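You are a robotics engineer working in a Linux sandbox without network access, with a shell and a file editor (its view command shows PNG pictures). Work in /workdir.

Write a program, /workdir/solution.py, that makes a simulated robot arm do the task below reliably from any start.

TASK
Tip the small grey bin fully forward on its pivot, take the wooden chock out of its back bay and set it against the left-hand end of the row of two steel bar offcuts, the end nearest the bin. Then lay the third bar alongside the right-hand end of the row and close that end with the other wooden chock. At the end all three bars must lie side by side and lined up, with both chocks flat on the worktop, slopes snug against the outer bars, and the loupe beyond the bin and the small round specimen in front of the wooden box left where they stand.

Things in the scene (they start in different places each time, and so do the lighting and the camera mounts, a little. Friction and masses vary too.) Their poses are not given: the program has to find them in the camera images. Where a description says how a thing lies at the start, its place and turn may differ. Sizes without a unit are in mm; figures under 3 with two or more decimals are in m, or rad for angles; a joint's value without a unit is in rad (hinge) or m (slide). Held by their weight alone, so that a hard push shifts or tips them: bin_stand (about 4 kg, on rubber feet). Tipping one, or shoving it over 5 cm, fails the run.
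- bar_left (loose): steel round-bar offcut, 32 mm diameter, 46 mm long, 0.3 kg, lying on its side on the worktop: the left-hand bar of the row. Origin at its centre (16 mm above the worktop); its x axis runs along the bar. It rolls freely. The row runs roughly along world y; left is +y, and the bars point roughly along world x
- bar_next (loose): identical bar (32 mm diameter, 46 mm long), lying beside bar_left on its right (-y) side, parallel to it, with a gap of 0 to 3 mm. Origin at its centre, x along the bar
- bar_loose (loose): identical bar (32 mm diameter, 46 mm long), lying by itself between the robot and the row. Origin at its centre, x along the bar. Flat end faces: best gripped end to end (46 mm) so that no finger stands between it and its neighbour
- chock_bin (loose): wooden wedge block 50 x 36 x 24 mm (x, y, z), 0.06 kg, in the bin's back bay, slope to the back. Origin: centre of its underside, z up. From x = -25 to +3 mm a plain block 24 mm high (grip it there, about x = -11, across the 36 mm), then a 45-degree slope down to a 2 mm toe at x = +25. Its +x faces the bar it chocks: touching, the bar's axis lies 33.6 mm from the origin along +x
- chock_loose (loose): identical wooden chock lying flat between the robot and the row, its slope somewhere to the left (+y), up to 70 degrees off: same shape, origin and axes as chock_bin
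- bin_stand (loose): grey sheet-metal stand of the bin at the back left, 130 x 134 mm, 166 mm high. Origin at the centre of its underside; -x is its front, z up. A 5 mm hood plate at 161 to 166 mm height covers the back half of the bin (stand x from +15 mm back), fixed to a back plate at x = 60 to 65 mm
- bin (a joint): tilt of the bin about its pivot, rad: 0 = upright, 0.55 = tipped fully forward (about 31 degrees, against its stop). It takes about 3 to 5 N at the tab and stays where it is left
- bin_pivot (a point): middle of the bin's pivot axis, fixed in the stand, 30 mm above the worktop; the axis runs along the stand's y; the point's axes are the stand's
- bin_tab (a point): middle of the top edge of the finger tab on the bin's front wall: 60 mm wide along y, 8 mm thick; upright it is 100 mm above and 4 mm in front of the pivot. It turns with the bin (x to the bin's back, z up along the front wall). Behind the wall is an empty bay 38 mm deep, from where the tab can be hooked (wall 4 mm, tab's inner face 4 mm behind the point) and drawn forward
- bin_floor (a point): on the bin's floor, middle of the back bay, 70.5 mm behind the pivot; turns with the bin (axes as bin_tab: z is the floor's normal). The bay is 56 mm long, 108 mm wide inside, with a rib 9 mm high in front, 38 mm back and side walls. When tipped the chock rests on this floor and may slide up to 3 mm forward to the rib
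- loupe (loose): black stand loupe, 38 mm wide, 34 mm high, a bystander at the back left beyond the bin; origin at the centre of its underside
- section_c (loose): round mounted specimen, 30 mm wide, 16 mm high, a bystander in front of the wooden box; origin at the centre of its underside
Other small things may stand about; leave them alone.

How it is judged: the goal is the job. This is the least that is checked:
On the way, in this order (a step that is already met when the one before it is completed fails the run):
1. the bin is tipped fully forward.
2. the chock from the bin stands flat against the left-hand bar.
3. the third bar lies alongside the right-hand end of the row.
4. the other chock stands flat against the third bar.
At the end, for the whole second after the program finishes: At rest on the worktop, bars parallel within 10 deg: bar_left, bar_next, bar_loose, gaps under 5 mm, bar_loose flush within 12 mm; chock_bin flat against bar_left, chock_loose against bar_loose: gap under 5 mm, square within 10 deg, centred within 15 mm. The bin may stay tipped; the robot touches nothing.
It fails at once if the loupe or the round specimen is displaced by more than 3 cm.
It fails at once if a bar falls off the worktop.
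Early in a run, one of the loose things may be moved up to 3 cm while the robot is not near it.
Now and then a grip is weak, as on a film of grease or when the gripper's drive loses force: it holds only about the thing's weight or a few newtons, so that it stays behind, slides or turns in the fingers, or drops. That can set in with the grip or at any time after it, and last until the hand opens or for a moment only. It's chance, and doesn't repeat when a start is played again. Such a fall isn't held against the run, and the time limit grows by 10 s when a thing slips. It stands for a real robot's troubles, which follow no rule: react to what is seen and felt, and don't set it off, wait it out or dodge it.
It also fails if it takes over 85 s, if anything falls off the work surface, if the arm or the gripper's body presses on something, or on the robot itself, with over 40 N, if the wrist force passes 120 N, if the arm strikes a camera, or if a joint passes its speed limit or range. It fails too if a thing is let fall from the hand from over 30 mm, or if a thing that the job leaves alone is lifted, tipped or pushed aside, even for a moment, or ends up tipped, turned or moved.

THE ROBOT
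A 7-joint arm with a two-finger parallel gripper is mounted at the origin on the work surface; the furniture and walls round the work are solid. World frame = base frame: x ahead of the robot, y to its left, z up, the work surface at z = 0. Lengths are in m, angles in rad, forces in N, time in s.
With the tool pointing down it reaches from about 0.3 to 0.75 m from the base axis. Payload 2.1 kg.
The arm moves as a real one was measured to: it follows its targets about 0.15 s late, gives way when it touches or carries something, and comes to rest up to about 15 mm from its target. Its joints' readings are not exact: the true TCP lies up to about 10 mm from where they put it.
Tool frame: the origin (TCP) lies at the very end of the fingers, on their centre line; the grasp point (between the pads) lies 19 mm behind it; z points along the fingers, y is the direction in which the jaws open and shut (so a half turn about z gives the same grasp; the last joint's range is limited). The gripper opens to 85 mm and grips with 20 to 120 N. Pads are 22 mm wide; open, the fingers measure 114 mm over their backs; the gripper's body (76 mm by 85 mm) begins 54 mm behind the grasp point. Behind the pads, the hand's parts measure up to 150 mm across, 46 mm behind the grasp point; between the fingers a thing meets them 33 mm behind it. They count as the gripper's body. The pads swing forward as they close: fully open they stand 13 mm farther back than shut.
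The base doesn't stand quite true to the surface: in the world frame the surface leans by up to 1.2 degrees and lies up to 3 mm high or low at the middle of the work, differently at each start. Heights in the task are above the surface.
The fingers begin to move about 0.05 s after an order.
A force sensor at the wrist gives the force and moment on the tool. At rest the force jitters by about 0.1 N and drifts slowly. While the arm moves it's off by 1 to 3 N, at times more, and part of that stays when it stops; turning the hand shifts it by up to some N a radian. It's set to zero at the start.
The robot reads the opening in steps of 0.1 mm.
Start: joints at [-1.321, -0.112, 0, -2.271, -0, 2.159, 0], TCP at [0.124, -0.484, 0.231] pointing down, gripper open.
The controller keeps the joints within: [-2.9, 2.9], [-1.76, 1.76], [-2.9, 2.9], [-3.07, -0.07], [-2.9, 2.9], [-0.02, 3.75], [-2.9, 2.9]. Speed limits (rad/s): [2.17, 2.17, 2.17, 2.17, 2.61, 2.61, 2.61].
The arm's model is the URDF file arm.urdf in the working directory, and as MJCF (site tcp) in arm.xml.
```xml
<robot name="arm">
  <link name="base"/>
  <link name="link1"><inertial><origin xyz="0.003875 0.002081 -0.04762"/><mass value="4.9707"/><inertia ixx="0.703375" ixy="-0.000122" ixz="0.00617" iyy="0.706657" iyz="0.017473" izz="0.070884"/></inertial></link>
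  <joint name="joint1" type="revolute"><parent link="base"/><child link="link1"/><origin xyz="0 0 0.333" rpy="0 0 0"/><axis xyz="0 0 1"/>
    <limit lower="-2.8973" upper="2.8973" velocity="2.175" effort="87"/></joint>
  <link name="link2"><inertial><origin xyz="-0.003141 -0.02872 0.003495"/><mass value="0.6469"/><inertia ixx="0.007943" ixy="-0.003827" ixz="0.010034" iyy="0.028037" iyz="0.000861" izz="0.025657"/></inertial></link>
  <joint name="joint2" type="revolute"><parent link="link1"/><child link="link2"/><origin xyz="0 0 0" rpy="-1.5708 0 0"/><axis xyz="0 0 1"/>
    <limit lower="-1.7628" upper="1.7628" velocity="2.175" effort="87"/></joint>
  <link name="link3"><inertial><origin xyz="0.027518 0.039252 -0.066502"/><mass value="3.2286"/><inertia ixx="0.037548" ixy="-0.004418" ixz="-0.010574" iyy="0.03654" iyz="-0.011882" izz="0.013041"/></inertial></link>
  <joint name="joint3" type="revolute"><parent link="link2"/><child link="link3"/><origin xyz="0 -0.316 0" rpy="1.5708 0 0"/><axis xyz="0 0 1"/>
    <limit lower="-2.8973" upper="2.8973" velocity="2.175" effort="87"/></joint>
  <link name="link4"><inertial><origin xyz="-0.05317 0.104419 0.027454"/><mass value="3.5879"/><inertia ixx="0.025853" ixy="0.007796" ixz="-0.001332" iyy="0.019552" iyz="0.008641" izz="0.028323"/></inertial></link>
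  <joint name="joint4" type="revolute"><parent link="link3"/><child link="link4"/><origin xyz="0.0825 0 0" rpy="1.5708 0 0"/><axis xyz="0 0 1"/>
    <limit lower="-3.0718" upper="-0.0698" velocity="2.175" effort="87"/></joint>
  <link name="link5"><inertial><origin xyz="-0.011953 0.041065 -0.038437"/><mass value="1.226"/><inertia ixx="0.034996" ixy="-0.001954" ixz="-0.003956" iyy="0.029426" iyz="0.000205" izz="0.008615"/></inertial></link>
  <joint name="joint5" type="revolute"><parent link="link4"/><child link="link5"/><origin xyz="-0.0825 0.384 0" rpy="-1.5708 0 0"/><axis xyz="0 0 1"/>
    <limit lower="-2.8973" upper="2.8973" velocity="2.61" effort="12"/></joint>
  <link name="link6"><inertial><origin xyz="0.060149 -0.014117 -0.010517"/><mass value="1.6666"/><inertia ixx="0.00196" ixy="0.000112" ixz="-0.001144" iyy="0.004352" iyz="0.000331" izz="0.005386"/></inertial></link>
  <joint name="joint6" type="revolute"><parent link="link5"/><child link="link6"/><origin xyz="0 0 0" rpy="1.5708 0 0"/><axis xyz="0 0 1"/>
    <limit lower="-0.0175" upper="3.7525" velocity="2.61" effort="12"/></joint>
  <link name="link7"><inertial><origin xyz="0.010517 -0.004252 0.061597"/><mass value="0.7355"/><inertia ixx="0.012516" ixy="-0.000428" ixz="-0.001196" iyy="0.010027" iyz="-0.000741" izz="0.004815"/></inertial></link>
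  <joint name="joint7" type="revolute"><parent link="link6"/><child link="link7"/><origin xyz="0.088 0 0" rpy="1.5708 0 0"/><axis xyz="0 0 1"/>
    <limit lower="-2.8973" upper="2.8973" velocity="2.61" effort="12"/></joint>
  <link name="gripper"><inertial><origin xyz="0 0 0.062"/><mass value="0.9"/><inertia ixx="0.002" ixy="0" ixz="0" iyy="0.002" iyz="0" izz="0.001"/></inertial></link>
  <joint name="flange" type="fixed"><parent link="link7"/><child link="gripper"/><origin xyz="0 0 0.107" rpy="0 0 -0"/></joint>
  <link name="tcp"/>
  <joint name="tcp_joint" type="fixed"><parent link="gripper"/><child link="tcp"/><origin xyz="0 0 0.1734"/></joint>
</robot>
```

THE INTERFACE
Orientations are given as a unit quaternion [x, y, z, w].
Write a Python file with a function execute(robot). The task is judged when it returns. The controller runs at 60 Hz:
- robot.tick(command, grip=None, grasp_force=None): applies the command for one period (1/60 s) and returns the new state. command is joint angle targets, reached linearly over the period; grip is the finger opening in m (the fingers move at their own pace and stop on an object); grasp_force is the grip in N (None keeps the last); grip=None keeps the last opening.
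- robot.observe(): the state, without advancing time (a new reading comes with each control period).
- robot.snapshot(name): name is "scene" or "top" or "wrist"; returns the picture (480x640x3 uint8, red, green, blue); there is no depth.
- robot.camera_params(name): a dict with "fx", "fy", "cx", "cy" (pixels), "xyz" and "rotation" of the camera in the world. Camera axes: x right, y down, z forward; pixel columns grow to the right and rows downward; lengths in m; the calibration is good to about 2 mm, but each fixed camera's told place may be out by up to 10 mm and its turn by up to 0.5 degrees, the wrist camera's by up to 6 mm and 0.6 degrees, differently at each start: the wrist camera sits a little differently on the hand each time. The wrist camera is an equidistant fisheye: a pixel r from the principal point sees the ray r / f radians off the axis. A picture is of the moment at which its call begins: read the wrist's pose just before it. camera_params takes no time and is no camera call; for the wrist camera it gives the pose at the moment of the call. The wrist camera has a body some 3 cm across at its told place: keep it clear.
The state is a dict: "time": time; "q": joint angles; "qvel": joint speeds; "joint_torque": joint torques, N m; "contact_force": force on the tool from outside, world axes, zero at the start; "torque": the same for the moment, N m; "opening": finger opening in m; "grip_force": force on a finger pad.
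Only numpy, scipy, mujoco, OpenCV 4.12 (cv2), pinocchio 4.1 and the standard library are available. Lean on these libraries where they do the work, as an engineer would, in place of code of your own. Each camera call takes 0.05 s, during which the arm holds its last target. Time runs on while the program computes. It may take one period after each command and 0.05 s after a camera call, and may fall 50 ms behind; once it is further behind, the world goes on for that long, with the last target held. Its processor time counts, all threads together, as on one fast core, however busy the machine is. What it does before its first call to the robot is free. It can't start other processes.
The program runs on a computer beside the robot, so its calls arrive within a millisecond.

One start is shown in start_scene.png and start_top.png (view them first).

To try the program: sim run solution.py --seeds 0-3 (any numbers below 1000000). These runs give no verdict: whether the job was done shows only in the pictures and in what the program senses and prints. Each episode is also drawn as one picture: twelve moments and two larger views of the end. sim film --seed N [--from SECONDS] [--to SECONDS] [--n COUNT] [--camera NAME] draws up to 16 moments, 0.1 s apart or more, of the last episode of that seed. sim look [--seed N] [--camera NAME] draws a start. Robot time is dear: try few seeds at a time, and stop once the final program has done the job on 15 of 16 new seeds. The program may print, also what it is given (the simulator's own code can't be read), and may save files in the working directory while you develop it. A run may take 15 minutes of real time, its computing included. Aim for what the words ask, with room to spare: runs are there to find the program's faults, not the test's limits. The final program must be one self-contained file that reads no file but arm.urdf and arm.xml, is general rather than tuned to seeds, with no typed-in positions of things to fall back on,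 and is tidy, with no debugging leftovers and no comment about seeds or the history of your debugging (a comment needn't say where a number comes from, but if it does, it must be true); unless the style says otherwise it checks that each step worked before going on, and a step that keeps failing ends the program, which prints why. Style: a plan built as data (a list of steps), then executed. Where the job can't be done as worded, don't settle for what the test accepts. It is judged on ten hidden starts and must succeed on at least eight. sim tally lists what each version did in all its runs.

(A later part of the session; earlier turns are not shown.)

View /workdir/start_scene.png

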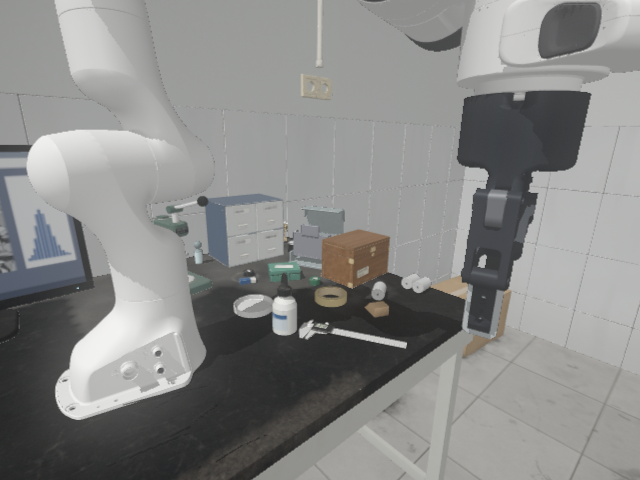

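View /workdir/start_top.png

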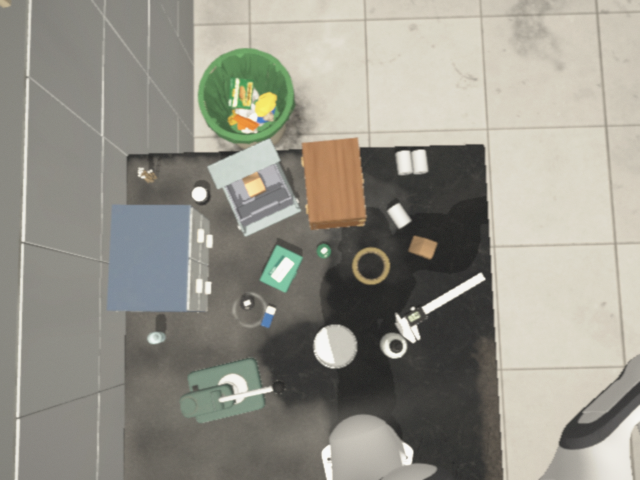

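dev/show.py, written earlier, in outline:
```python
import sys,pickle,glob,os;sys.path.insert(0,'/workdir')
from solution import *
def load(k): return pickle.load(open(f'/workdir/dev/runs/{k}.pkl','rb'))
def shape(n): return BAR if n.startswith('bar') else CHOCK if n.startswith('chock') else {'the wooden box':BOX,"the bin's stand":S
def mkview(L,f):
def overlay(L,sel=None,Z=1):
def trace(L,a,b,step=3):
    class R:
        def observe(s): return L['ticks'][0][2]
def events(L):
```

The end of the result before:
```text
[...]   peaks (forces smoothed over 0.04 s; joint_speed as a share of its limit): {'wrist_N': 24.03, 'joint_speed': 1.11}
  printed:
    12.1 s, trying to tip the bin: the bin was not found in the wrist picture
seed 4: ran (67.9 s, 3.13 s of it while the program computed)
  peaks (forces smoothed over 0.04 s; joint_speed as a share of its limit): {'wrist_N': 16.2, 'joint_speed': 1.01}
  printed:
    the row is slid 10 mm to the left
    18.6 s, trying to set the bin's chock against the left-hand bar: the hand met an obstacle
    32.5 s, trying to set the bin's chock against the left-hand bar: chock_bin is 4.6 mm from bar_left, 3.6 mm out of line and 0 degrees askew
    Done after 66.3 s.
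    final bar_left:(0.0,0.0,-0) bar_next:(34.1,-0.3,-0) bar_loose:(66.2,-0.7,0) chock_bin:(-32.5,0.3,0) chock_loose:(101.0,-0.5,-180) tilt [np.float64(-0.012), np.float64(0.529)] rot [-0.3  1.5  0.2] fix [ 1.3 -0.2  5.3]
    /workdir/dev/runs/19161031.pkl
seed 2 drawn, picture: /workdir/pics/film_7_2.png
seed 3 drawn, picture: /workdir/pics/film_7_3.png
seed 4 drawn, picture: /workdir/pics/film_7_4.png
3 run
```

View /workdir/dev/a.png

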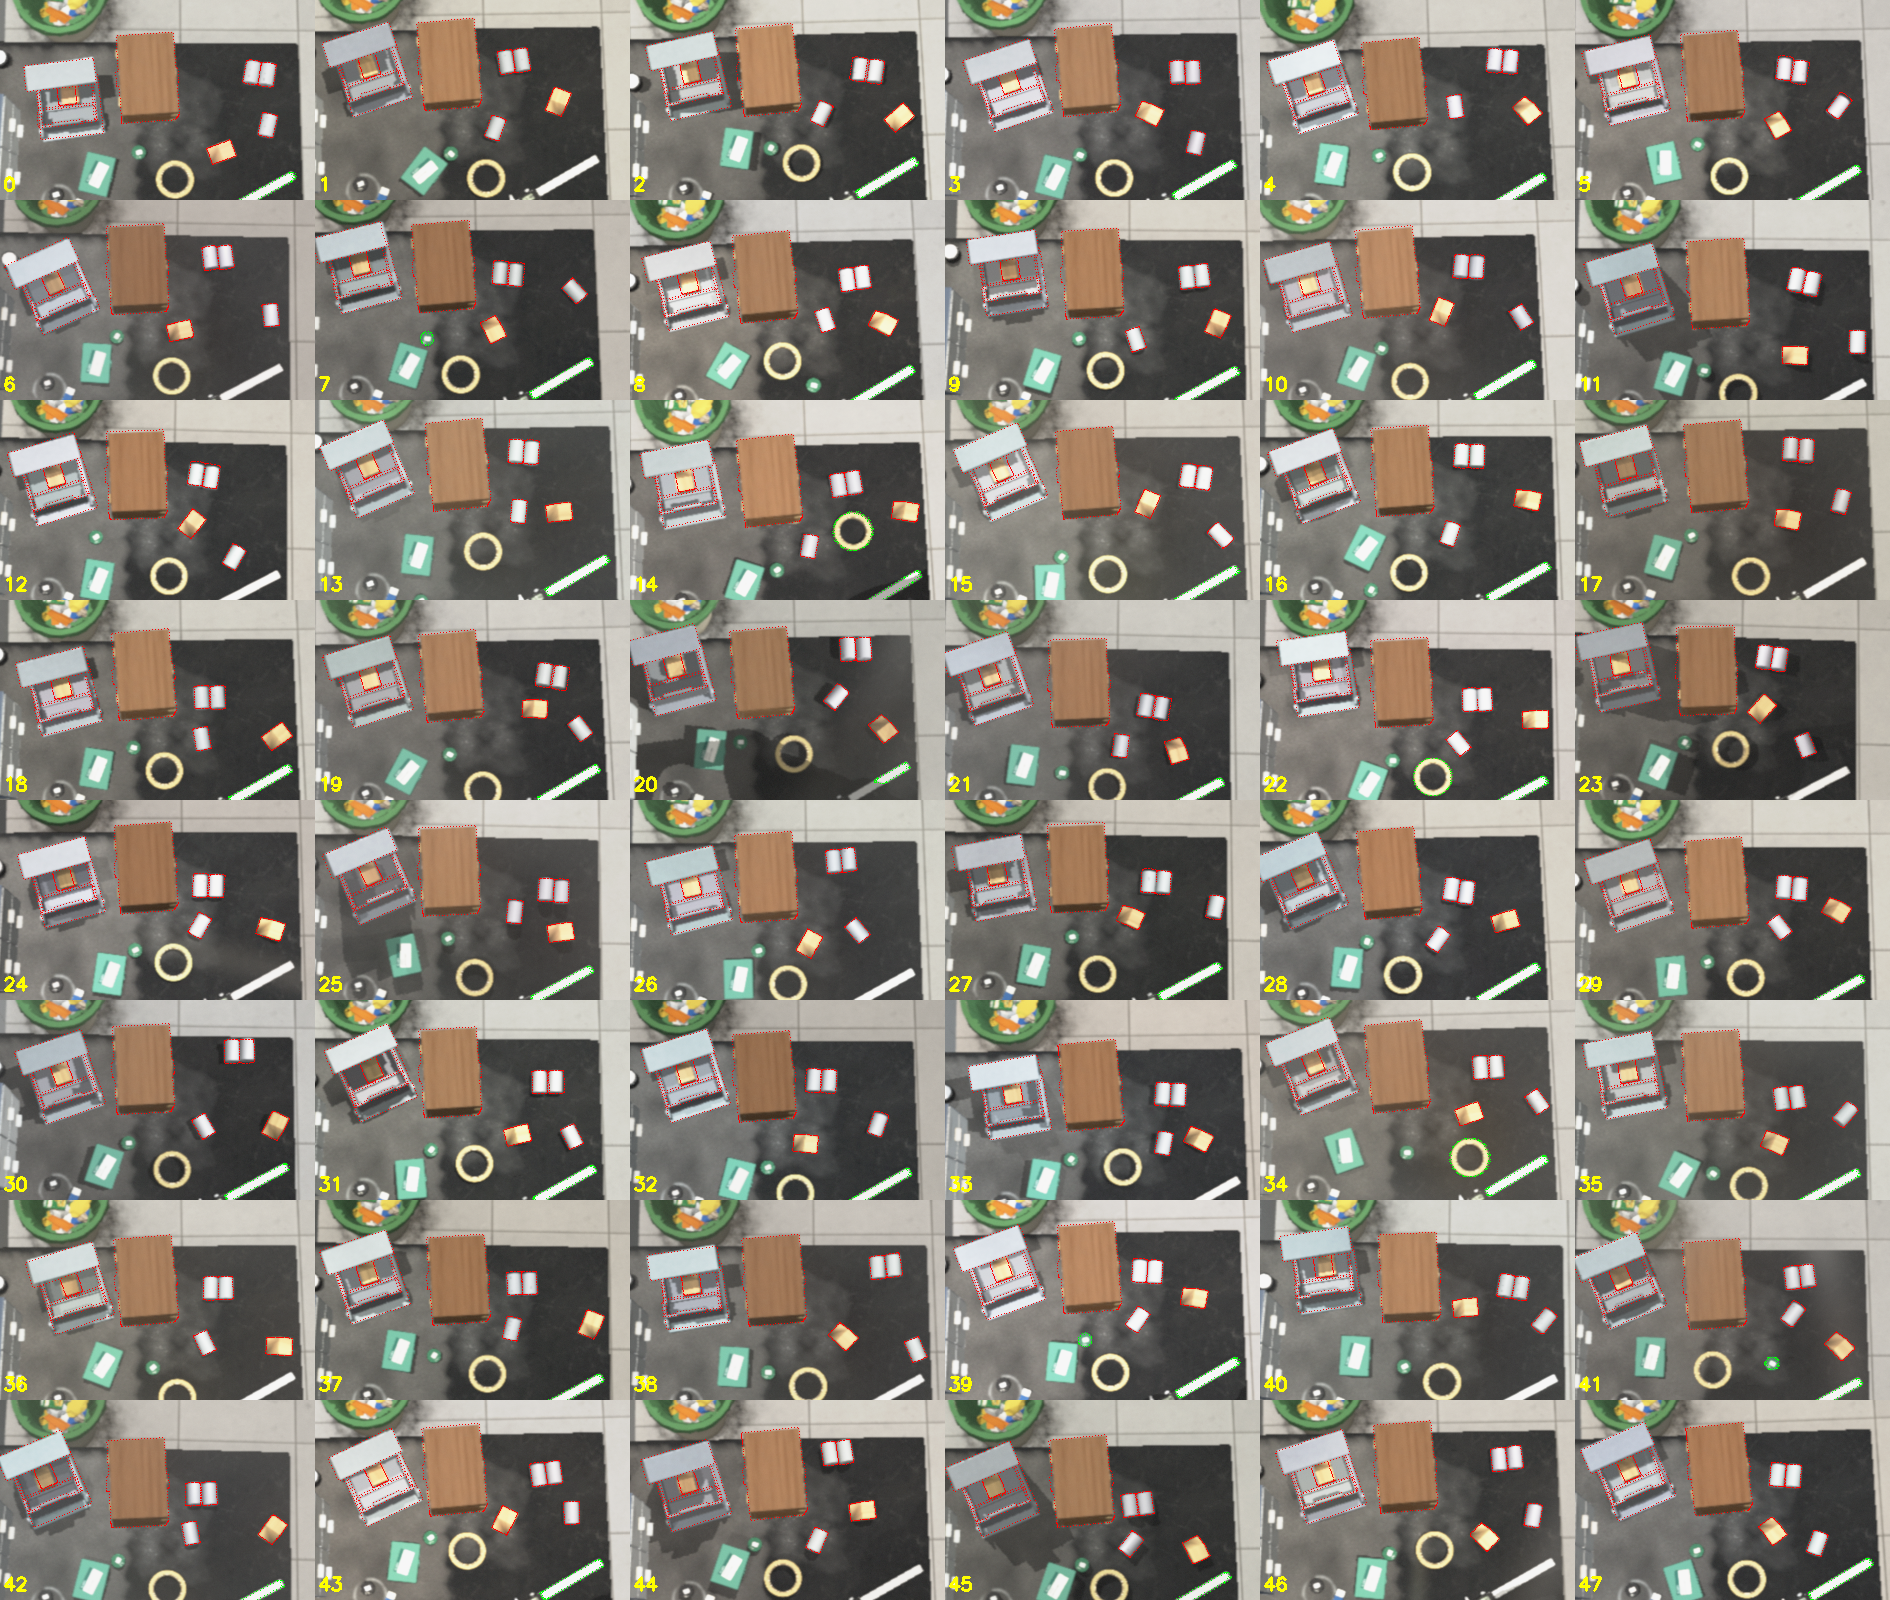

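```bash
cd /workdir; python3 - <<'E'
import sys;sys.path.insert(0,'/workdir/dev')
from show import *
np.set_printoptions(precision=2)
L=load(19094670)
for c,g,st,goal in L['ticks']:
    if 12.3<st['time']<13.4: print(f"{st['time']:.2f}",(c-st['q']),st['qvel'],st['contact_force'].round(0),goal[4].round(2))
E
python3 dev/ident2.py 19094670 19161031
```

```text
12.31 [ 0.01  0.01 -0.01 -0.19 -0.11  0.4   0.12] [ 0.01 -0.03  0.   -0.67 -0.2   1.16  0.16] [2. 1. 3.] -0.2
12.32 [ 0.01  0.02 -0.01 -0.19 -0.13  0.41  0.13] [ 0.01 -0.02  0.   -0.79 -0.26  1.41  0.22] [1. 1. 3.] -0.22
12.34 [-0.    0.04 -0.   -0.19 -0.15  0.41  0.15] [ 0.01  0.    0.   -0.9  -0.33  1.65  0.29] [1. 1. 4.] -0.24
12.36 [-0.02  0.06  0.   -0.18 -0.17  0.42  0.17] [ 0.01  0.02  0.   -1.   -0.42  1.89  0.36] [1. 1. 3.] -0.26
12.38 [-0.03  0.07  0.01 -0.17 -0.2   0.41  0.19] [ 0.    0.06  0.   -1.08 -0.51  2.12  0.45] [1. 1. 2.] -0.28
12.39 [-0.04  0.09  0.01 -0.16 -0.23  0.41  0.22] [-0.    0.11 -0.   -1.13 -0.62  2.27  0.55] [2. 1. 4.] -0.3
12.41 [-0.05  0.11  0.01 -0.14 -0.28  0.4   0.26] [ 0.    0.18 -0.01 -1.16 -0.73  2.31  0.66] [2. 2. 5.] -0.32
12.43 [-0.07  0.12  0.01 -0.12 -0.34  0.39  0.31] [-0.01  0.25 -0.01 -1.16 -0.87  2.29  0.78] [1. 3. 5.] -0.35
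12.44 [-0.09  0.14  0.01 -0.09 -0.35  0.38  0.35] [-0.06  0.33  0.   -1.14 -1.04  2.26  0.93] [2. 1. 4.] -0.37
12.46 [-0.11  0.15  0.01 -0.07 -0.36  0.37  0.37] [-0.1   0.42  0.   -1.1  -1.25  2.23  1.1 ] [ 1. -1.  3.] -0.39
12.47 [-0.14  0.16  0.02 -0.04 -0.37  0.37  0.39] [-0.16  0.5   0.   -1.04 -1.51  2.19  1.3 ] [-1. -1.  2.] -0.41
12.49 [-0.16  0.17  0.02 -0.01 -0.38  0.37  0.41] [-0.25  0.59 -0.   -0.95 -1.84  2.16  1.56] [-1. -1. -0.] -0.43
12.51 [-0.19  0.18  0.03  0.04 -0.38  0.36  0.43] [-0.35  0.67 -0.   -0.84 -2.11  2.13  1.89] [-2. -1. -1.] -0.45
12.53 [-0.22  0.19  0.03  0.09 -0.39  0.36  0.43] [-0.46  0.74 -0.   -0.71 -2.17  2.12  2.2 ] [-3.  0. -3.] -0.46
12.54 [-0.18  0.18  0.03  0.14 -0.38  0.34  0.45] [-0.58  0.81 -0.   -0.57 -2.21  2.1   2.3 ] [-4.  2. -4.] -0.48
12.56 [-0.14  0.15  0.02  0.17 -0.37  0.31  0.44] [-0.71  0.87  0.   -0.41 -2.22  2.09  2.36] [-5.  2. -4.] -0.49
12.57 [-0.12  0.11  0.02  0.2  -0.36  0.29  0.43] [-0.85  0.92  0.   -0.21 -2.21  2.1   2.39] [-7.  3. -8.] -0.51
12.59 [-0.09  0.07  0.01  0.17 -0.36  0.11  0.41] [-1.    0.96 -0.    0.04 -2.2   2.14  2.4 ] [-11.   1. -10.] -0.52
12.61 [-0.06  0.05  0.01  0.15 -0.36  0.06  0.4 ] [-1.09  0.97 -0.03  0.3  -2.18  2.21  2.37] [-10.  -2. -11.] -0.52
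12.62 [-0.03 -0.    0.    0.11 -0.35  0.01  0.38] [-1.07  0.95 -0.04  0.61 -2.18  2.28  2.26] [-10. -10. -12.] -0.53
12.64 [-0.02 -0.04  0.    0.08 -0.35 -0.03  0.37] [-0.98  0.89 -0.02  0.92 -2.18  2.31  2.15] [ -9.  -9. -12.] -0.53
12.66 [ 0.   -0.09  0.    0.03 -0.35 -0.12  0.37] [-0.86  0.75  0.    1.15 -2.19  2.02  2.07] [ 1. -5. -2.] -0.53
12.68 [ 0.   -0.04 -0.01  0.05 -0.35 -0.11  0.36] [-0.65  0.59 -0.01  1.27 -2.18  0.81  1.98] [ 5. -1.  5.] -0.53
12.69 [ 0.02 -0.08 -0.01  0.   -0.34 -0.13  0.36] [-0.41  0.42  0.04  1.   -2.32 -0.23  1.88] [-14.   1. -13.] -0.53
12.71 [ 0.04 -0.12 -0.01 -0.05 -0.33 -0.13  0.37] [-0.22  0.26  0.01  0.81 -2.12 -0.33  1.93] [ 4. -5. -4.] -0.53
12.72 [ 0.06 -0.15 -0.01 -0.09 -0.33 -0.14  0.37] [-0.09  0.1   0.01  0.61 -2.04 -0.38  1.97] [ 9. -4. -0.] -0.53
12.74 [ 0.08 -0.19 -0.01 -0.13 -0.32 -0.15  0.38] [ 0.01 -0.06  0.01  0.43 -2.01 -0.51  1.97] [ 6. -2.  1.] -0.52
12.76 [ 0.1  -0.21 -0.02 -0.17 -0.32 -0.16  0.38] [ 0.05 -0.12  0.02  0.3  -1.98 -0.56  2.01] [ 6. -1.  3.] -0.52
12.78 [ 0.12 -0.23 -0.02 -0.2  -0.32 -0.16  0.37] [ 0.11 -0.2   0.    0.11 -1.97 -0.61  2.04] [ 7. -1.  2.] -0.51
12.79 [ 0.14 -0.25 -0.02 -0.23 -0.32 -0.17  0.  ] [ 0.18 -0.3   0.   -0.09 -2.   -0.59  2.06] [ 7. -1.  2.] -0.5
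12.81 [ 0.18 -0.26 -0.02 -0.24  0.16 -0.18 -0.19] [ 0.26 -0.41 -0.   -0.28 -2.   -0.55  2.11] [ 7. -2.  3.] -0.49
12.82 [ 0.2  -0.25 -0.02 -0.2   0.22 -0.21 -0.26] [ 0.36 -0.53  0.   -0.49 -2.01 -0.55  2.14] [ 9. -2.  3.] -0.48
12.84 [ 0.22 -0.22 -0.03 -0.17  0.28 -0.23 -0.33] [ 0.48 -0.64  0.01 -0.7  -2.04 -0.51  2.16] [11.  0.  3.] -0.46
12.86 [ 0.19 -0.19 -0.03 -0.13  0.34 -0.24 -0.41] [ 0.62 -0.75  0.02 -0.88 -2.25 -0.56  1.54] [12. -1.  5.] -0.45
12.88 [ 0.15 -0.15 -0.03 -0.08  0.39 -0.26 -0.46] [ 0.78 -0.84  0.06 -1.1  -1.35 -0.51 -0.05] [-5.  7. -2.] -0.43
12.89 [ 0.13 -0.12 -0.02 -0.02  0.43 -0.3  -0.49] [ 0.97 -0.93  0.08 -1.25  0.99 -0.58 -0.62] [-8.  1. -6.] -0.41
12.91 [ 0.11 -0.1  -0.02  0.03  0.46 -0.33 -0.52] [ 1.16 -0.98  0.05 -1.14  1.76 -0.76 -1.34] [-7. -1. -6.] -0.39
12.93 [ 0.09 -0.08 -0.02  0.08  0.47 -0.35 -0.53] [ 1.27 -0.98  0.05 -0.95  2.16 -1.04 -1.76] [-10.   2.  -5.] -0.38
12.94 [ 0.06 -0.06 -0.02  0.12  0.47 -0.36 -0.54] [ 1.25 -0.93  0.05 -0.69  2.48 -1.39 -1.91] [-12.   7.  -3.] -0.36
12.96 [ 0.04 -0.04 -0.02  0.14  0.46 -0.36 -0.54] [ 1.13 -0.87  0.02 -0.38  2.63 -1.76 -1.97] [-12.   6.  -4.] -0.34
12.97 [ 0.02 -0.02 -0.02  0.16  0.46 -0.36 -0.54] [ 0.95 -0.78  0.01 -0.03  2.63 -2.07 -2.01] [-12.   7.  -5.] -0.33
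12.99 [ 0.01 -0.01 -0.02  0.16  0.45 -0.36 -0.54] [ 0.74 -0.7  -0.    0.26  2.6  -2.24 -2.06] [-11.   7.  -5.] -0.31
13.01 [-0.    0.   -0.02  0.17  0.44 -0.31 -0.55] [ 0.51 -0.62 -0.01  0.52  2.61 -2.26 -2.12] [-10.   8.  -6.] -0.3
13.03 [-0.01  0.01 -0.02  0.16  0.43 -0.28 -0.55] [ 0.3  -0.53 -0.02  0.73  2.63 -2.24 -2.2 ] [-9.  7. -2.] -0.28
13.04 [-0.02  0.02 -0.02  0.15  0.41 -0.24 -0.55] [ 0.11 -0.44 -0.05  0.89  2.63 -2.22 -2.31] [-6.  7.  0.] -0.27
13.06 [-0.02  0.02 -0.02  0.13  0.4  -0.21 -0.55] [-0.02 -0.35 -0.08  0.99  2.62 -2.2  -2.45] [-2.  5.  2.] -0.26
13.07 [-0.02  0.02 -0.01  0.1   0.39 -0.16 -0.54] [-0.07 -0.26 -0.16  1.04  2.61 -2.1  -2.58] [-0.  2.  1.] -0.26
13.09 [-0.02  0.02 -0.01  0.08  0.38 -0.12 -0.53] [-0.12 -0.18 -0.2   1.04  2.52 -1.79 -2.61] [1. 2. 1.] -0.25
13.11 [-0.03  0.02  0.01  0.06  0.37 -0.08 -0.52] [-0.15 -0.11 -0.22  0.99  2.4  -1.52 -2.61] [4. 1. 3.] -0.25
13.12 [-0.03  0.02  0.02  0.03  0.36 -0.05 -0.51] [-0.18 -0.05 -0.22  0.91  2.3  -1.25 -2.61] [4. 0. 6.] -0.24
13.14 [-0.03  0.01  0.03  0.01  0.36 -0.02 -0.5 ] [-0.19 -0.01 -0.2   0.79  2.21 -0.99 -2.61] [ 5. -1.  7.] -0.24
13.16 [-0.02  0.01  0.03  0.    0.35 -0.   -0.49] [-0.2   0.01 -0.16  0.64  2.14 -0.74 -2.61] [ 8. -2.  5.] -0.24
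13.18 [-0.02  0.01  0.04 -0.01  0.35  0.02 -0.48] [-0.21  0.02 -0.1   0.47  2.09 -0.5  -2.61] [ 5. -3.  5.] -0.24
13.19 [-0.02  0.01  0.04 -0.03  0.09  0.05 -0.21] [-0.23  0.03 -0.01  0.3   2.05 -0.27 -2.61] [ 6. -4.  4.] -0.24
13.21 [ 0.    0.    0.02 -0.03  0.06  0.05 -0.17] [-0.19  0.03  0.02  0.14  2.02 -0.06 -2.61] [ 4. -3.  4.] -0.24
13.22 [ 0.01  0.    0.02 -0.03  0.03  0.05 -0.12] [-0.14  0.03  0.05  0.02  1.99 -0.   -2.61] [ 5. -2.  4.] -0.24
13.24 [ 0.01  0.    0.02 -0.03 -0.01  0.05 -0.04] [-0.1   0.03  0.08 -0.04  1.99 -0.01 -2.6 ] [ 3. -2.  2.] -0.24
13.26 [ 0.02  0.    0.02 -0.03 -0.04  0.05  0.01] [-0.06  0.04  0.1  -0.06  1.44 -0.03 -2.3 ] [2. 2. 1.] -0.24
13.28 [ 0.02  0.    0.02 -0.03 -0.06  0.05  0.04] [-0.02  0.05  0.07 -0.08  0.17  0.05 -1.2 ] [ 2. -0.  1.] -0.24
13.29 [ 0.02  0.    0.02 -0.03 -0.06  0.05  0.07] [ 0.02  0.05  0.09 -0.11 -0.08  0.11 -0.48] [ 2. -1.  1.] -0.24
13.31 [ 0.02  0.    0.02 -0.03 -0.06  0.05  0.08] [ 0.03  0.05  0.13 -0.14 -0.21  0.13 -0.03] [ 2. -1.  1.] -0.24
13.32 [ 0.02 -0.    0.01 -0.02 -0.06  0.05  0.09] [ 0.06  0.05  0.16 -0.15 -0.26  0.13  0.08] [ 2. -0. -0.] -0.24
13.34 [ 0.02 -0.    0.01 -0.02 -0.05  0.04  0.09] [ 0.09  0.05  0.17 -0.16 -0.25  0.14  0.18] [ 1. -1. -1.] -0.24
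13.36 [ 0.02 -0.    0.01 -0.02 -0.05  0.04  0.08] [ 0.11  0.04  0.17 -0.15 -0.23  0.14  0.26] [ 0. -0. -2.] -0.24
13.38 [ 0.01 -0.01  0.   -0.02 -0.04  0.04  0.08] [ 0.13  0.04  0.16 -0.14 -0.24  0.14  0.36] [ 1. -0. -2.] -0.24
13.39 [ 0.02 -0.01 -0.01 -0.02 -0.04  0.03  0.07] [ 0.14  0.03  0.15 -0.13 -0.23  0.13  0.43] [ 1.  1. -2.] -0.24
3.5 0.952 [1.23] [ 1.69  0.1  -0.81  0.35  0.17  0.17  0.36] [ 1.03  1.61 -0.04  0.99  0.81  0.82  0.42] [ 0.34 -1.24  0.07  0.8   0.19  0.18 -0.08]
4 0.787 [1.12] [ 1.13  0.51 -1.07  0.34  0.12  0.01  0.35] [0.83 1.35 0.13 0.89 0.74 0.86 0.36] [ 0.15 -1.24  0.13  0.75  0.21  0.16 -0.06]
4.5 0.497 [0.98] [ 0.33  0.8  -4.81  0.11 -0.09 -0.17  0.31] [0.66 1.11 0.71 0.8  0.76 0.91 0.33] [-0.03 -1.26  0.17  0.7   0.22  0.15 -0.04]
5 0.819 [0.84] [-0.47  1.09 -8.56 -0.11 -0.3  -0.35  0.27] [0.49 0.87 1.3  0.71 0.78 0.95 0.29] [-0.2  -1.27  0.21  0.66  0.22  0.13 -0.01]
5.5 1.036 [0.69] [-1.57  1.27 -9.35 -0.63 -0.65 -0.56  0.18] [0.38 0.66 1.49 0.65 0.73 1.01 0.25] [-0.35 -1.29  0.14  0.61  0.22  0.11  0.01]
3.5 0.806 [1.2] [ 1.66  0.42 -0.15  0.63  0.28  0.12  0.45] [ 1.2   1.67 -0.43  0.96  0.76  0.87  0.4 ] [ 0.37 -1.4   0.18  0.78  0.1   0.17 -0.09]
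4 0.667 [1.1] [ 0.95  0.65 -1.33  0.35  0.11 -0.02  0.38] [ 0.89  1.42 -0.05  0.92  0.77  0.9   0.36] [ 0.2  -1.42  0.32  0.76  0.13  0.16 -0.08]
4.5 0.439 [0.98] [ 0.06  0.81 -5.19 -0.04 -0.13 -0.19  0.27] [0.59 1.17 0.71 0.86 0.79 0.94 0.35] [ 0.05 -1.45  0.41  0.74  0.16  0.15 -0.06]
5 0.745 [0.86] [-0.82  0.98 -9.05 -0.44 -0.38 -0.35  0.17] [0.29 0.92 1.46 0.81 0.8  0.98 0.33] [-0.1  -1.48  0.49  0.72  0.18  0.14 -0.04]
5.5 0.945 [0.72] [ -1.99   1.08 -11.75  -1.    -0.78  -0.55   0.04] [0.06 0.67 1.95 0.78 0.83 1.03 0.31] [-0.24 -1.51  0.38  0.71  0.17  0.13 -0.02]
```

```bash
cd /workdir; python3 dev/show.py 19161031 f | cut -c1-330; python3 - <<'E'
import sys;sys.path.insert(0,'/workdir/dev')
from show import *
out=[]
for k in (19094670,19161031):
    L=load(k);sel=sorted({f['shot'] for f in L['fits'] if 'the bin' in f['names']});overlay(L,sel[-1:],3);out.append(cv2.imread('dev/a.png')[350:1300,550:1500])
cv2.imwrite('dev/a.png',np.hstack(out))
E
```

View /workdir/dev/a.png

```text
0 pads [ 123.3 -482.7  225.2] [-75.9   0.1   0. ] 0.70|
1 oden box [546.2  57.7   0. ] [3.9 0.  0. ] 0.80| bar_left [ 605.2 -162.6    0. ] [-101.2    0.     0. ] 0.47| bar_next [ 595.5 -194.     0. ] [-101.5    0.     0. ] 0.50| ar_loose [503.5 -71.5   0. ] [-84.8   0.    0. ] 0.90| ck_loose [ 490.7 -225.5    0. ] [37.3  0.   0. ] 1.00|
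2 oden box [560.6  43.9  -0.7] [ 3.3  0.5 -0.3] 0.77| bar_left [ 616.6 -176.8    0.3] [-99.1  -0.4  -0.4] 1.00| bar_next [ 612.  -211.     0.6] [-100.2   -0.4   -0.4] 1.00| ar_loose [516.  -85.1   0.5] [-83.7  -0.3  -0.5] 0.98| ck_loose [ 503.8 -240.9    1.6] [35.6  0.6 -0. ] 1.00|
3 bar_left [ 614.9 -176.2    0.2] [-99.6  -0.4  -0.4] 1.00| bar_next [ 610.  -210.3    0.5] [-100.3   -0.4   -0.4] 1.00|
3 ar_loose [514.7 -84.3  -0.5] [-83.6  -0.3  -0.5] 0.91|
3 ck_loose [ 502.3 -239.5    3.4] [35.3  0.6 -0. ] 1.00|
4 bar_left [ 614.8 -173.3    1.3] [-99.3  -0.4  -0.4] 1.00| bar_next [ 609.9 -207.4    1.5] [-100.    -0.4   -0.4] 1.00|
4 ar_loose [515.2 -84.1  -0.6] [-84.8  -0.3  -0.5] 0.27|
4 ar_loose [509.4 -84.4  -0.4] [-85.1  -0.3  -0.5] 0.35|
4 ar_loose [504.7 -64.9  -1.5] [-83.7  -0.3  -0.5] 0.91|
2 oden box [561.1  50.2  -0.1] [ 3.1  0.8 -0. ] 0.77| bar_left [ 613.7 -172.5    0.3] [-99.5  -0.2  -0.8] 1.00| bar_next [ 609.  -206.5    0.4] [-100.3   -0.2   -0.8] 1.00| ar_loose [513.2 -79.8  -1.2] [-84.2   0.   -0.8] 1.00| ck_loose [ 501.  -236.2    2.7] [35.8  0.7  0.4] 1.00|
5 bar_left [ 614.6 -171.7    2.4] [-99.3  -0.2  -0.8] 1.00| bar_next [ 609.7 -205.6    2.5] [-100.    -0.2   -0.8] 1.00|
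6 bar_left [ 614.8 -171.6    2.4] [-99.5  -0.2  -0.8] 0.96| bar_next [ 609.9 -205.6    2.5] [-100.    -0.2   -0.8] 0.73|
6 bar_left [ 614.7 -171.6    2.4] [-99.5  -0.2  -0.8] 0.98| bar_next [ 609.9 -205.6    2.5] [-100.    -0.2   -0.8] 0.73|
6 bar_left [ 614.7 -171.6    2.4] [-99.5  -0.2  -0.8] 0.98| bar_next [ 609.9 -205.6    2.5] [-100.    -0.2   -0.8] 0.73|
6 bar_left [ 614.7 -171.6    2.3] [-99.5  -0.2  -0.8] 0.96| bar_next [ 609.8 -205.8    2.4] [-100.1   -0.2   -0.8] 0.71|
6 ar_loose [512.7 -80.5  -1.2] [-84.5   0.   -0.8] 0.05|
6 ar_loose [506.6 -80.6  -1.9] [-84.3   0.   -0.8] 0.16|
6 ar_loose [504.3 -63.3   1.9] [-83.5   0.   -0.8] 0.98|
7 bar_left [ 617.6 -160.9    2.5] [-99.3  -0.2  -0.8] 1.00| bar_next [ 611.9 -196.9    2.6] [-98.6  -0.2  -0.8] 1.00|
7 ar_loose [504.7 -63.5   2.7] [-83.5   0.   -0.8] 0.88|
8 's stand [550.9 208.3   4.3] [16.3  0.5 -0.1] 0.88| the bin [507.5 195.6  34.8] [16.3  1.2 -0.1] 0.65|
9 's stand [552.6 209.1   3.6] [16.3  0.1 -0.2] 0.88| the bin [508.9 196.4  33.7] [ 16.4 -30.2  -0.3] 0.63|
9 hock_bin [563.9 216.1  68.5] [ 16.7 -30.2  -0.4] 1.00|
10 hock_bin [562.6 217.1  68.6] [ 17.2 -30.2  -0.7] 0.33|
10 hock_bin [561.9 222.3  67.7] [ 17.  -30.2  -0.5] 1.00|
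11 hock_bin [ 604.8 -236.9   44.6] [-99.1   0.5  -1. ] 0.98|
11 bar_left [ 617.5 -160.7    2.7] [-99.3  -0.2  -0.8] 1.00| bar_next [ 611.9 -196.7    2.8] [-98.4  -0.2  -0.8] 0.96|
11 ck_loose [ 501.  -235.7    2.4] [35.4  0.7  0.4] 0.95|
12 hock_bin [ 625.  -115.1    2.2] [-99.2   0.1  -0.8] 1.00|
13 bar_left [ 617.6 -161.1    4. ] [-99.9  -0.2  -0.8] 0.59| bar_next [ 612.  -196.     4.1] [-98.5  -0.2  -0.8] 0.73| hock_bin [ 622.7 -126.3    0.4] [-99.5  -0.2  -0.8] 0.80|
13 bar_left [ 617.  -164.     3.4] [-99.9  -0.2  -0.8] 0.76| bar_next [ 612.  -196.3    3.5] [-98.4  -0.2  -0.8] 0.75| hock_bin [ 622.6 -126.2   -0.2] [-99.5  -0.2  -0.8] 0.76|
13 bar_left [ 617.  -164.     3.2] [-99.9  -0.2  -0.8] 0.78| bar_next [ 612.  -196.3    3.3] [-98.5  -0.2  -0.8] 0.73| hock_bin [ 622.6 -126.2   -0.4] [-99.5  -0.2  -0.8] 0.66|
13 bar_left [ 617.  -164.     3.3] [-99.9  -0.2  -0.8] 0.76| bar_next [ 612.  -196.3    3.4] [-98.4  -0.2  -0.8] 0.75| hock_bin [ 622.6 -126.2   -0.3] [-99.5  -0.2  -0.8] 0.67|
13 bar_left [ 617.  -164.     3.3] [-99.9  -0.2  -0.8] 0.76| bar_next [ 612.  -196.3    3.4] [-98.4  -0.2  -0.8] 0.75| hock_bin [ 622.6 -126.2   -0.3] [-99.5  -0.2  -0.8] 0.67|
13 bar_left [ 617.  -164.     3.3] [-99.9  -0.2  -0.8] 0.76| bar_next [ 612.  -196.3    3.4] [-98.4  -0.2  -0.8] 0.75| hock_bin [ 622.6 -126.2   -0.3] [-99.5  -0.2  -0.8] 0.67|
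13 bar_left [ 617.  -164.     3.2] [-99.9  -0.2  -0.8] 0.78| bar_next [ 611.8 -197.6    3.3] [-98.4  -0.2  -0.8] 0.61| hock_bin [ 622.6 -126.2   -0.3] [-99.4  -0.2  -0.8] 0.69|
13 bar_left [ 617.  -164.     3.3] [-99.9  -0.2  -0.8] 0.76| bar_next [ 612.  -196.3    3.4] [-98.4  -0.2  -0.8] 0.75| hock_bin [ 622.6 -126.2   -0.3] [-99.5  -0.2  -0.8] 0.67|
13 ar_loose [505.  -63.9   2.9] [-83.4   0.   -0.8] 0.97|
14 hock_bin [ 622.8 -127.1    1.9] [-99.6  -0.2  -0.8] 0.99|
15 hock_bin [ 604.1 -240.6   46.2] [-100.1   -0.1   -0.6] 0.98|
15 bar_left [ 617.  -164.1    2.4] [-99.1  -0.2  -0.8] 1.00| bar_next [ 611.9 -197.     2.5] [-98.6  -0.2  -0.8] 0.96|
15 ck_loose [ 500.9 -235.7    2.2] [35.4  0.7  0.4] 0.98|
16 hock_bin [ 624.2 -119.2    2.1] [-99.   -0.3  -0.8] 0.98|
17 bar_left [ 616.9 -164.8    3.1] [-99.1  -0.2  -0.8] 0.77| bar_next [ 611.9 -197.     3.2] [-98.7  -0.2  -0.8] 0.75| hock_bin [ 622.5 -129.6   -0.2] [-98.8  -0.2  -0.8] 0.69|
17 bar_left [ 616.9 -164.9    3.3] [-99.1  -0.2  -0.8] 0.77| bar_next [ 611.9 -196.9    3.4] [-98.7  -0.2  -0.8] 0.75| hock_bin [ 622.6 -129.6    0. ] [-98.7  -0.2  -0.8] 0.72|
17 bar_left [ 616.9 -165.     2.9] [-99.1  -0.2  -0.8] 0.80| bar_next [ 611.8 -197.6    3. ] [-98.3  -0.2  -0.8] 0.73| hock_bin [ 622.6 -129.6   -0.4] [-98.7  -0.2  -0.8] 0.70|
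17 bar_left [ 616.9 -165.     3.3] [-99.1  -0.2  -0.8] 0.73| bar_next [ 611.9 -196.9    3.4] [-98.7  -0.2  -0.8] 0.75| hock_bin [ 622.6 -129.6    0. ] [-98.7  -0.2  -0.8] 0.72|
17 bar_left [ 616.9 -165.     3.3] [-99.1  -0.2  -0.8] 0.73| bar_next [ 611.9 -196.9    3.4] [-98.7  -0.2  -0.8] 0.75| hock_bin [ 622.6 -129.6    0. ] [-98.7  -0.2  -0.8] 0.72|
17 bar_left [ 616.9 -165.     3.3] [-99.1  -0.2  -0.8] 0.73| bar_next [ 611.9 -196.9    3.4] [-98.7  -0.2  -0.8] 0.75| hock_bin [ 622.6 -129.6    0. ] [-98.7  -0.2  -0.8] 0.72|
17 bar_left [ 616.9 -164.9    3.3] [-99.2  -0.2  -0.8] 0.75| bar_next [ 611.6 -198.6    3.4] [-98.8  -0.2  -0.8] 0.68| hock_bin [ 622.5 -129.6    0. ] [-98.7  -0.2  -0.8] 0.74|
17 bar_left [ 616.9 -165.     3.3] [-99.1  -0.2  -0.8] 0.71| bar_next [ 611.9 -196.9    3.4] [-98.7  -0.2  -0.8] 0.75| hock_bin [ 622.6 -129.6    0.1] [-98.7  -0.2  -0.8] 0.72|
17 ar_loose [505.1 -63.9   3. ] [-83.4   0.   -0.8] 0.97|
18 ar_loose [506.7 -63.6   3.1] [-83.5   0.   -0.8] 0.98|
19 ar_loose [ 605.2 -233.7   44.6] [-98.7  -0.1  -0.8] 0.72|
19 ar_loose [ 604.6 -235.5   39.5] [-98.6  -0.1  -0.8] 0.80|
19 bar_left [ 616.9 -164.9    2.3] [-99.   -0.2  -0.8] 1.00| bar_next [ 611.9 -197.7    2.4] [-98.4  -0.2  -0.8] 0.98|
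19 ck_loose [ 500.8 -235.9    2. ] [35.4  0.7  0.4] 0.91|
20 ar_loose [ 606.5 -235.    -2.2] [-98.4  -0.2  -0.8] 0.60|
20 ar_loose [ 607.1 -233.2    3.5] [-98.4  -0.2  -0.8] 1.00|
20 bar_left [ 616.8 -165.     2.5] [-98.9  -0.2  -0.8] 0.98| bar_next [ 611.8 -197.8    2.6] [-98.5  -0.2  -0.8] 1.00|
21 bar_left [ 617.2 -162.6    4.7] [-98.2  -0.2  -0.8] 0.73| bar_next [ 612.1 -195.3    4.8] [-99.1  -0.2  -0.8] 0.66| hock_bin [ 622.7 -128.3    2.2] [-98.8  -0.2  -0.8] 0.83| ar_loose [ 607.4 -226.7    1.6] [-98.5  -0.2  -0.8] 1.00|
21 bar_left [ 617.2 -162.5    4.8] [-98.1  -0.2  -0.8] 0.71| bar_next [ 612.1 -195.3    4.9] [-99.2  -0.2  -0.8] 0.68| hock_bin [ 622.7 -128.3    2.3] [-98.8  -0.2  -0.8] 0.85| ar_loose [ 607.3 -226.6    1.8] [-98.5  -0.2  -0.8] 1.00|
21 bar_left [ 617.2 -162.6    5.1] [-98.3  -0.2  -0.8] 0.73| bar_next [ 612.  -195.4    5.2] [-99.2  -0.2  -0.8] 0.70| hock_bin [ 622.7 -128.4    2.6] [-98.8  -0.2  -0.8] 0.87| ar_loose [ 607.4 -226.5    2. ] [-98.5  -0.2  -0.8] 0.98|
21 bar_left [ 617.2 -162.6    5. ] [-98.3  -0.2  -0.8] 0.73| bar_next [ 612.  -195.3    5.1] [-99.3  -0.2  -0.8] 0.66| hock_bin [ 622.7 -128.4    2.5] [-98.8  -0.2  -0.8] 0.85| ar_loose [ 607.4 -226.5    2. ] [-98.6  -0.2  -0.8] 1.00|
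21 bar_left [ 617.5 -161.     5.3] [-99.9  -0.2  -0.8] 0.68| bar_next [ 612.  -195.3    5.4] [-99.4  -0.2  -0.8] 0.64| hock_bin [ 622.7 -128.4    2.8] [-98.8  -0.2  -0.8] 0.86| ar_loose [ 607.4 -226.4    2.3] [-98.7  -0.2  -0.8] 1.00|
21 bar_left [ 617.2 -162.6    5.1] [-98.3  -0.2  -0.8] 0.71| bar_next [ 612.  -195.3    5.2] [-99.3  -0.2  -0.8] 0.66| hock_bin [ 622.7 -128.4    2.6] [-98.8  -0.2  -0.8] 0.87| ar_loose [ 607.4 -226.5    2.1] [-98.6  -0.2  -0.8] 1.00|
22 ck_loose [ 503.9 -235.     4.1] [35.7  0.7  0.4] 0.97|
23 ck_loose [ 599.9 -272.    45.3] [81.1  0.2  0.8] 0.95|
23 bar_next [ 612.  -194.6    4. ] [-98.7  -0.2  -0.8] 0.71| ar_loose [ 607.2 -226.7    0.8] [-98.6  -0.2  -0.8] 0.96|
23 bar_next [ 612.2 -193.8    3.5] [-98.8  -0.2  -0.8] 0.71| ar_loose [ 607.1 -226.7    0.4] [-98.6  -0.2  -0.8] 0.84|
23 bar_next [ 612.1 -194.5    3.6] [-98.6  -0.2  -0.8] 0.73| ar_loose [ 607.1 -226.7    0.4] [-98.6  -0.2  -0.8] 0.84|
23 bar_next [ 612.3 -193.5    4. ] [-99.4  -0.2  -0.8] 0.68| ar_loose [ 607.2 -226.6    0.8] [-98.6  -0.2  -0.8] 0.95|
24 ck_loose [ 600.6 -271.5    4.7] [81.3  0.1  0.8] 0.97|
24 bar_next [ 612.  -194.4    3.8] [-98.4  -0.2  -0.8] 0.73| ar_loose [ 606.9 -226.6    0.6] [-98.5  -0.2  -0.8] 0.79|
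24 bar_next [ 612.  -194.1    3.6] [-98.5  -0.2  -0.8] 0.88| ar_loose [ 606.8 -226.6    0.4] [-98.5  -0.2  -0.8] 0.77|
24 bar_next [ 612.  -194.3    3.6] [-98.4  -0.2  -0.8] 0.73| ar_loose [ 606.8 -226.6    0.4] [-98.5  -0.2  -0.8] 0.77|
24 bar_next [ 612.  -194.3    3.6] [-98.4  -0.2  -0.8] 0.73| ar_loose [ 606.8 -226.6    0.4] [-98.5  -0.2  -0.8] 0.77|
24 bar_next [ 612.  -194.3    3.6] [-98.4  -0.2  -0.8] 0.73| ar_loose [ 606.8 -226.6    0.4] [-98.5  -0.2  -0.8] 0.77|
25 bar_left [ 617.4 -161.5    7.1] [-97.8  -0.2  -0.8] 0.45| bar_next [ 612.4 -192.6    5.6] [-98.8  -0.2  -0.8] 0.62| hock_bin [ 623.  -125.2    4.6] [-98.4  -0.2  -0.8] 0.87| ar_loose [ 607.5 -222.3    2.4] [-98.3  -0.2  -0.8] 1.00| ck_loose [ 602.7 -256.6    1.5] [81.9  0.2  0.8] 1.00|
25 bar_left [ 618.  -156.9    6.8] [-98.4  -0.2  -0.8] 0.64| bar_next [ 612.7 -190.7    5.3] [-98.7  -0.2  -0.8] 0.70| hock_bin [ 623.  -124.8    4.3] [-98.4  -0.2  -0.8] 1.00| ar_loose [ 607.5 -222.4    2.2] [-98.4  -0.2  -0.8] 0.95| ck_loose [ 602.7 -256.7    1.3] [81.9  0.2  0.8] 1.00|
25 bar_left [ 618.1 -157.     6. ] [-98.7  -0.2  -0.8] 0.68| bar_next [ 612.7 -190.6    4.5] [-98.6  -0.2  -0.8] 0.71| hock_bin [ 623.1 -124.5    3.5] [-98.4  -0.2  -0.8] 1.00| ar_loose [ 607.5 -222.9    1.4] [-98.3  -0.2  -0.8] 0.75| ck_loose [ 602.6 -257.2    0.5] [82.1  0.2  0.8] 1.00|
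25 bar_left [ 618.1 -157.     6.3] [-98.6  -0.2  -0.8] 0.68| bar_next [ 612.7 -190.7    4.8] [-98.7  -0.2  -0.8] 0.73| hock_bin [ 623.1 -124.6    3.8] [-98.4  -0.2  -0.8] 1.00| ar_loose [ 607.5 -222.7    1.7] [-98.3  -0.2  -0.8] 0.75| ck_loose [ 602.6 -257.1    0.8] [82.   0.2  0.8] 1.00|
25 bar_left [ 618.1 -157.     6.3] [-98.6  -0.2  -0.8] 0.68| bar_next [ 612.7 -190.7    4.8] [-98.7  -0.2  -0.8] 0.73| hock_bin [ 623.1 -124.6    3.8] [-98.4  -0.2  -0.8] 1.00| ar_loose [ 607.5 -222.7    1.7] [-98.3  -0.2  -0.8] 0.75| ck_loose [ 602.6 -257.1    0.8] [82.   0.2  0.8] 1.00|
25 bar_left [ 618.1 -157.     6.3] [-98.6  -0.2  -0.8] 0.68| bar_next [ 612.7 -190.7    4.8] [-98.7  -0.2  -0.8] 0.73| hock_bin [ 623.1 -124.6    3.8] [-98.4  -0.2  -0.8] 1.00| ar_loose [ 607.5 -222.7    1.7] [-98.3  -0.2  -0.8] 0.75| ck_loose [ 602.6 -257.1    0.8] [82.   0.2  0.8] 1.00|
```

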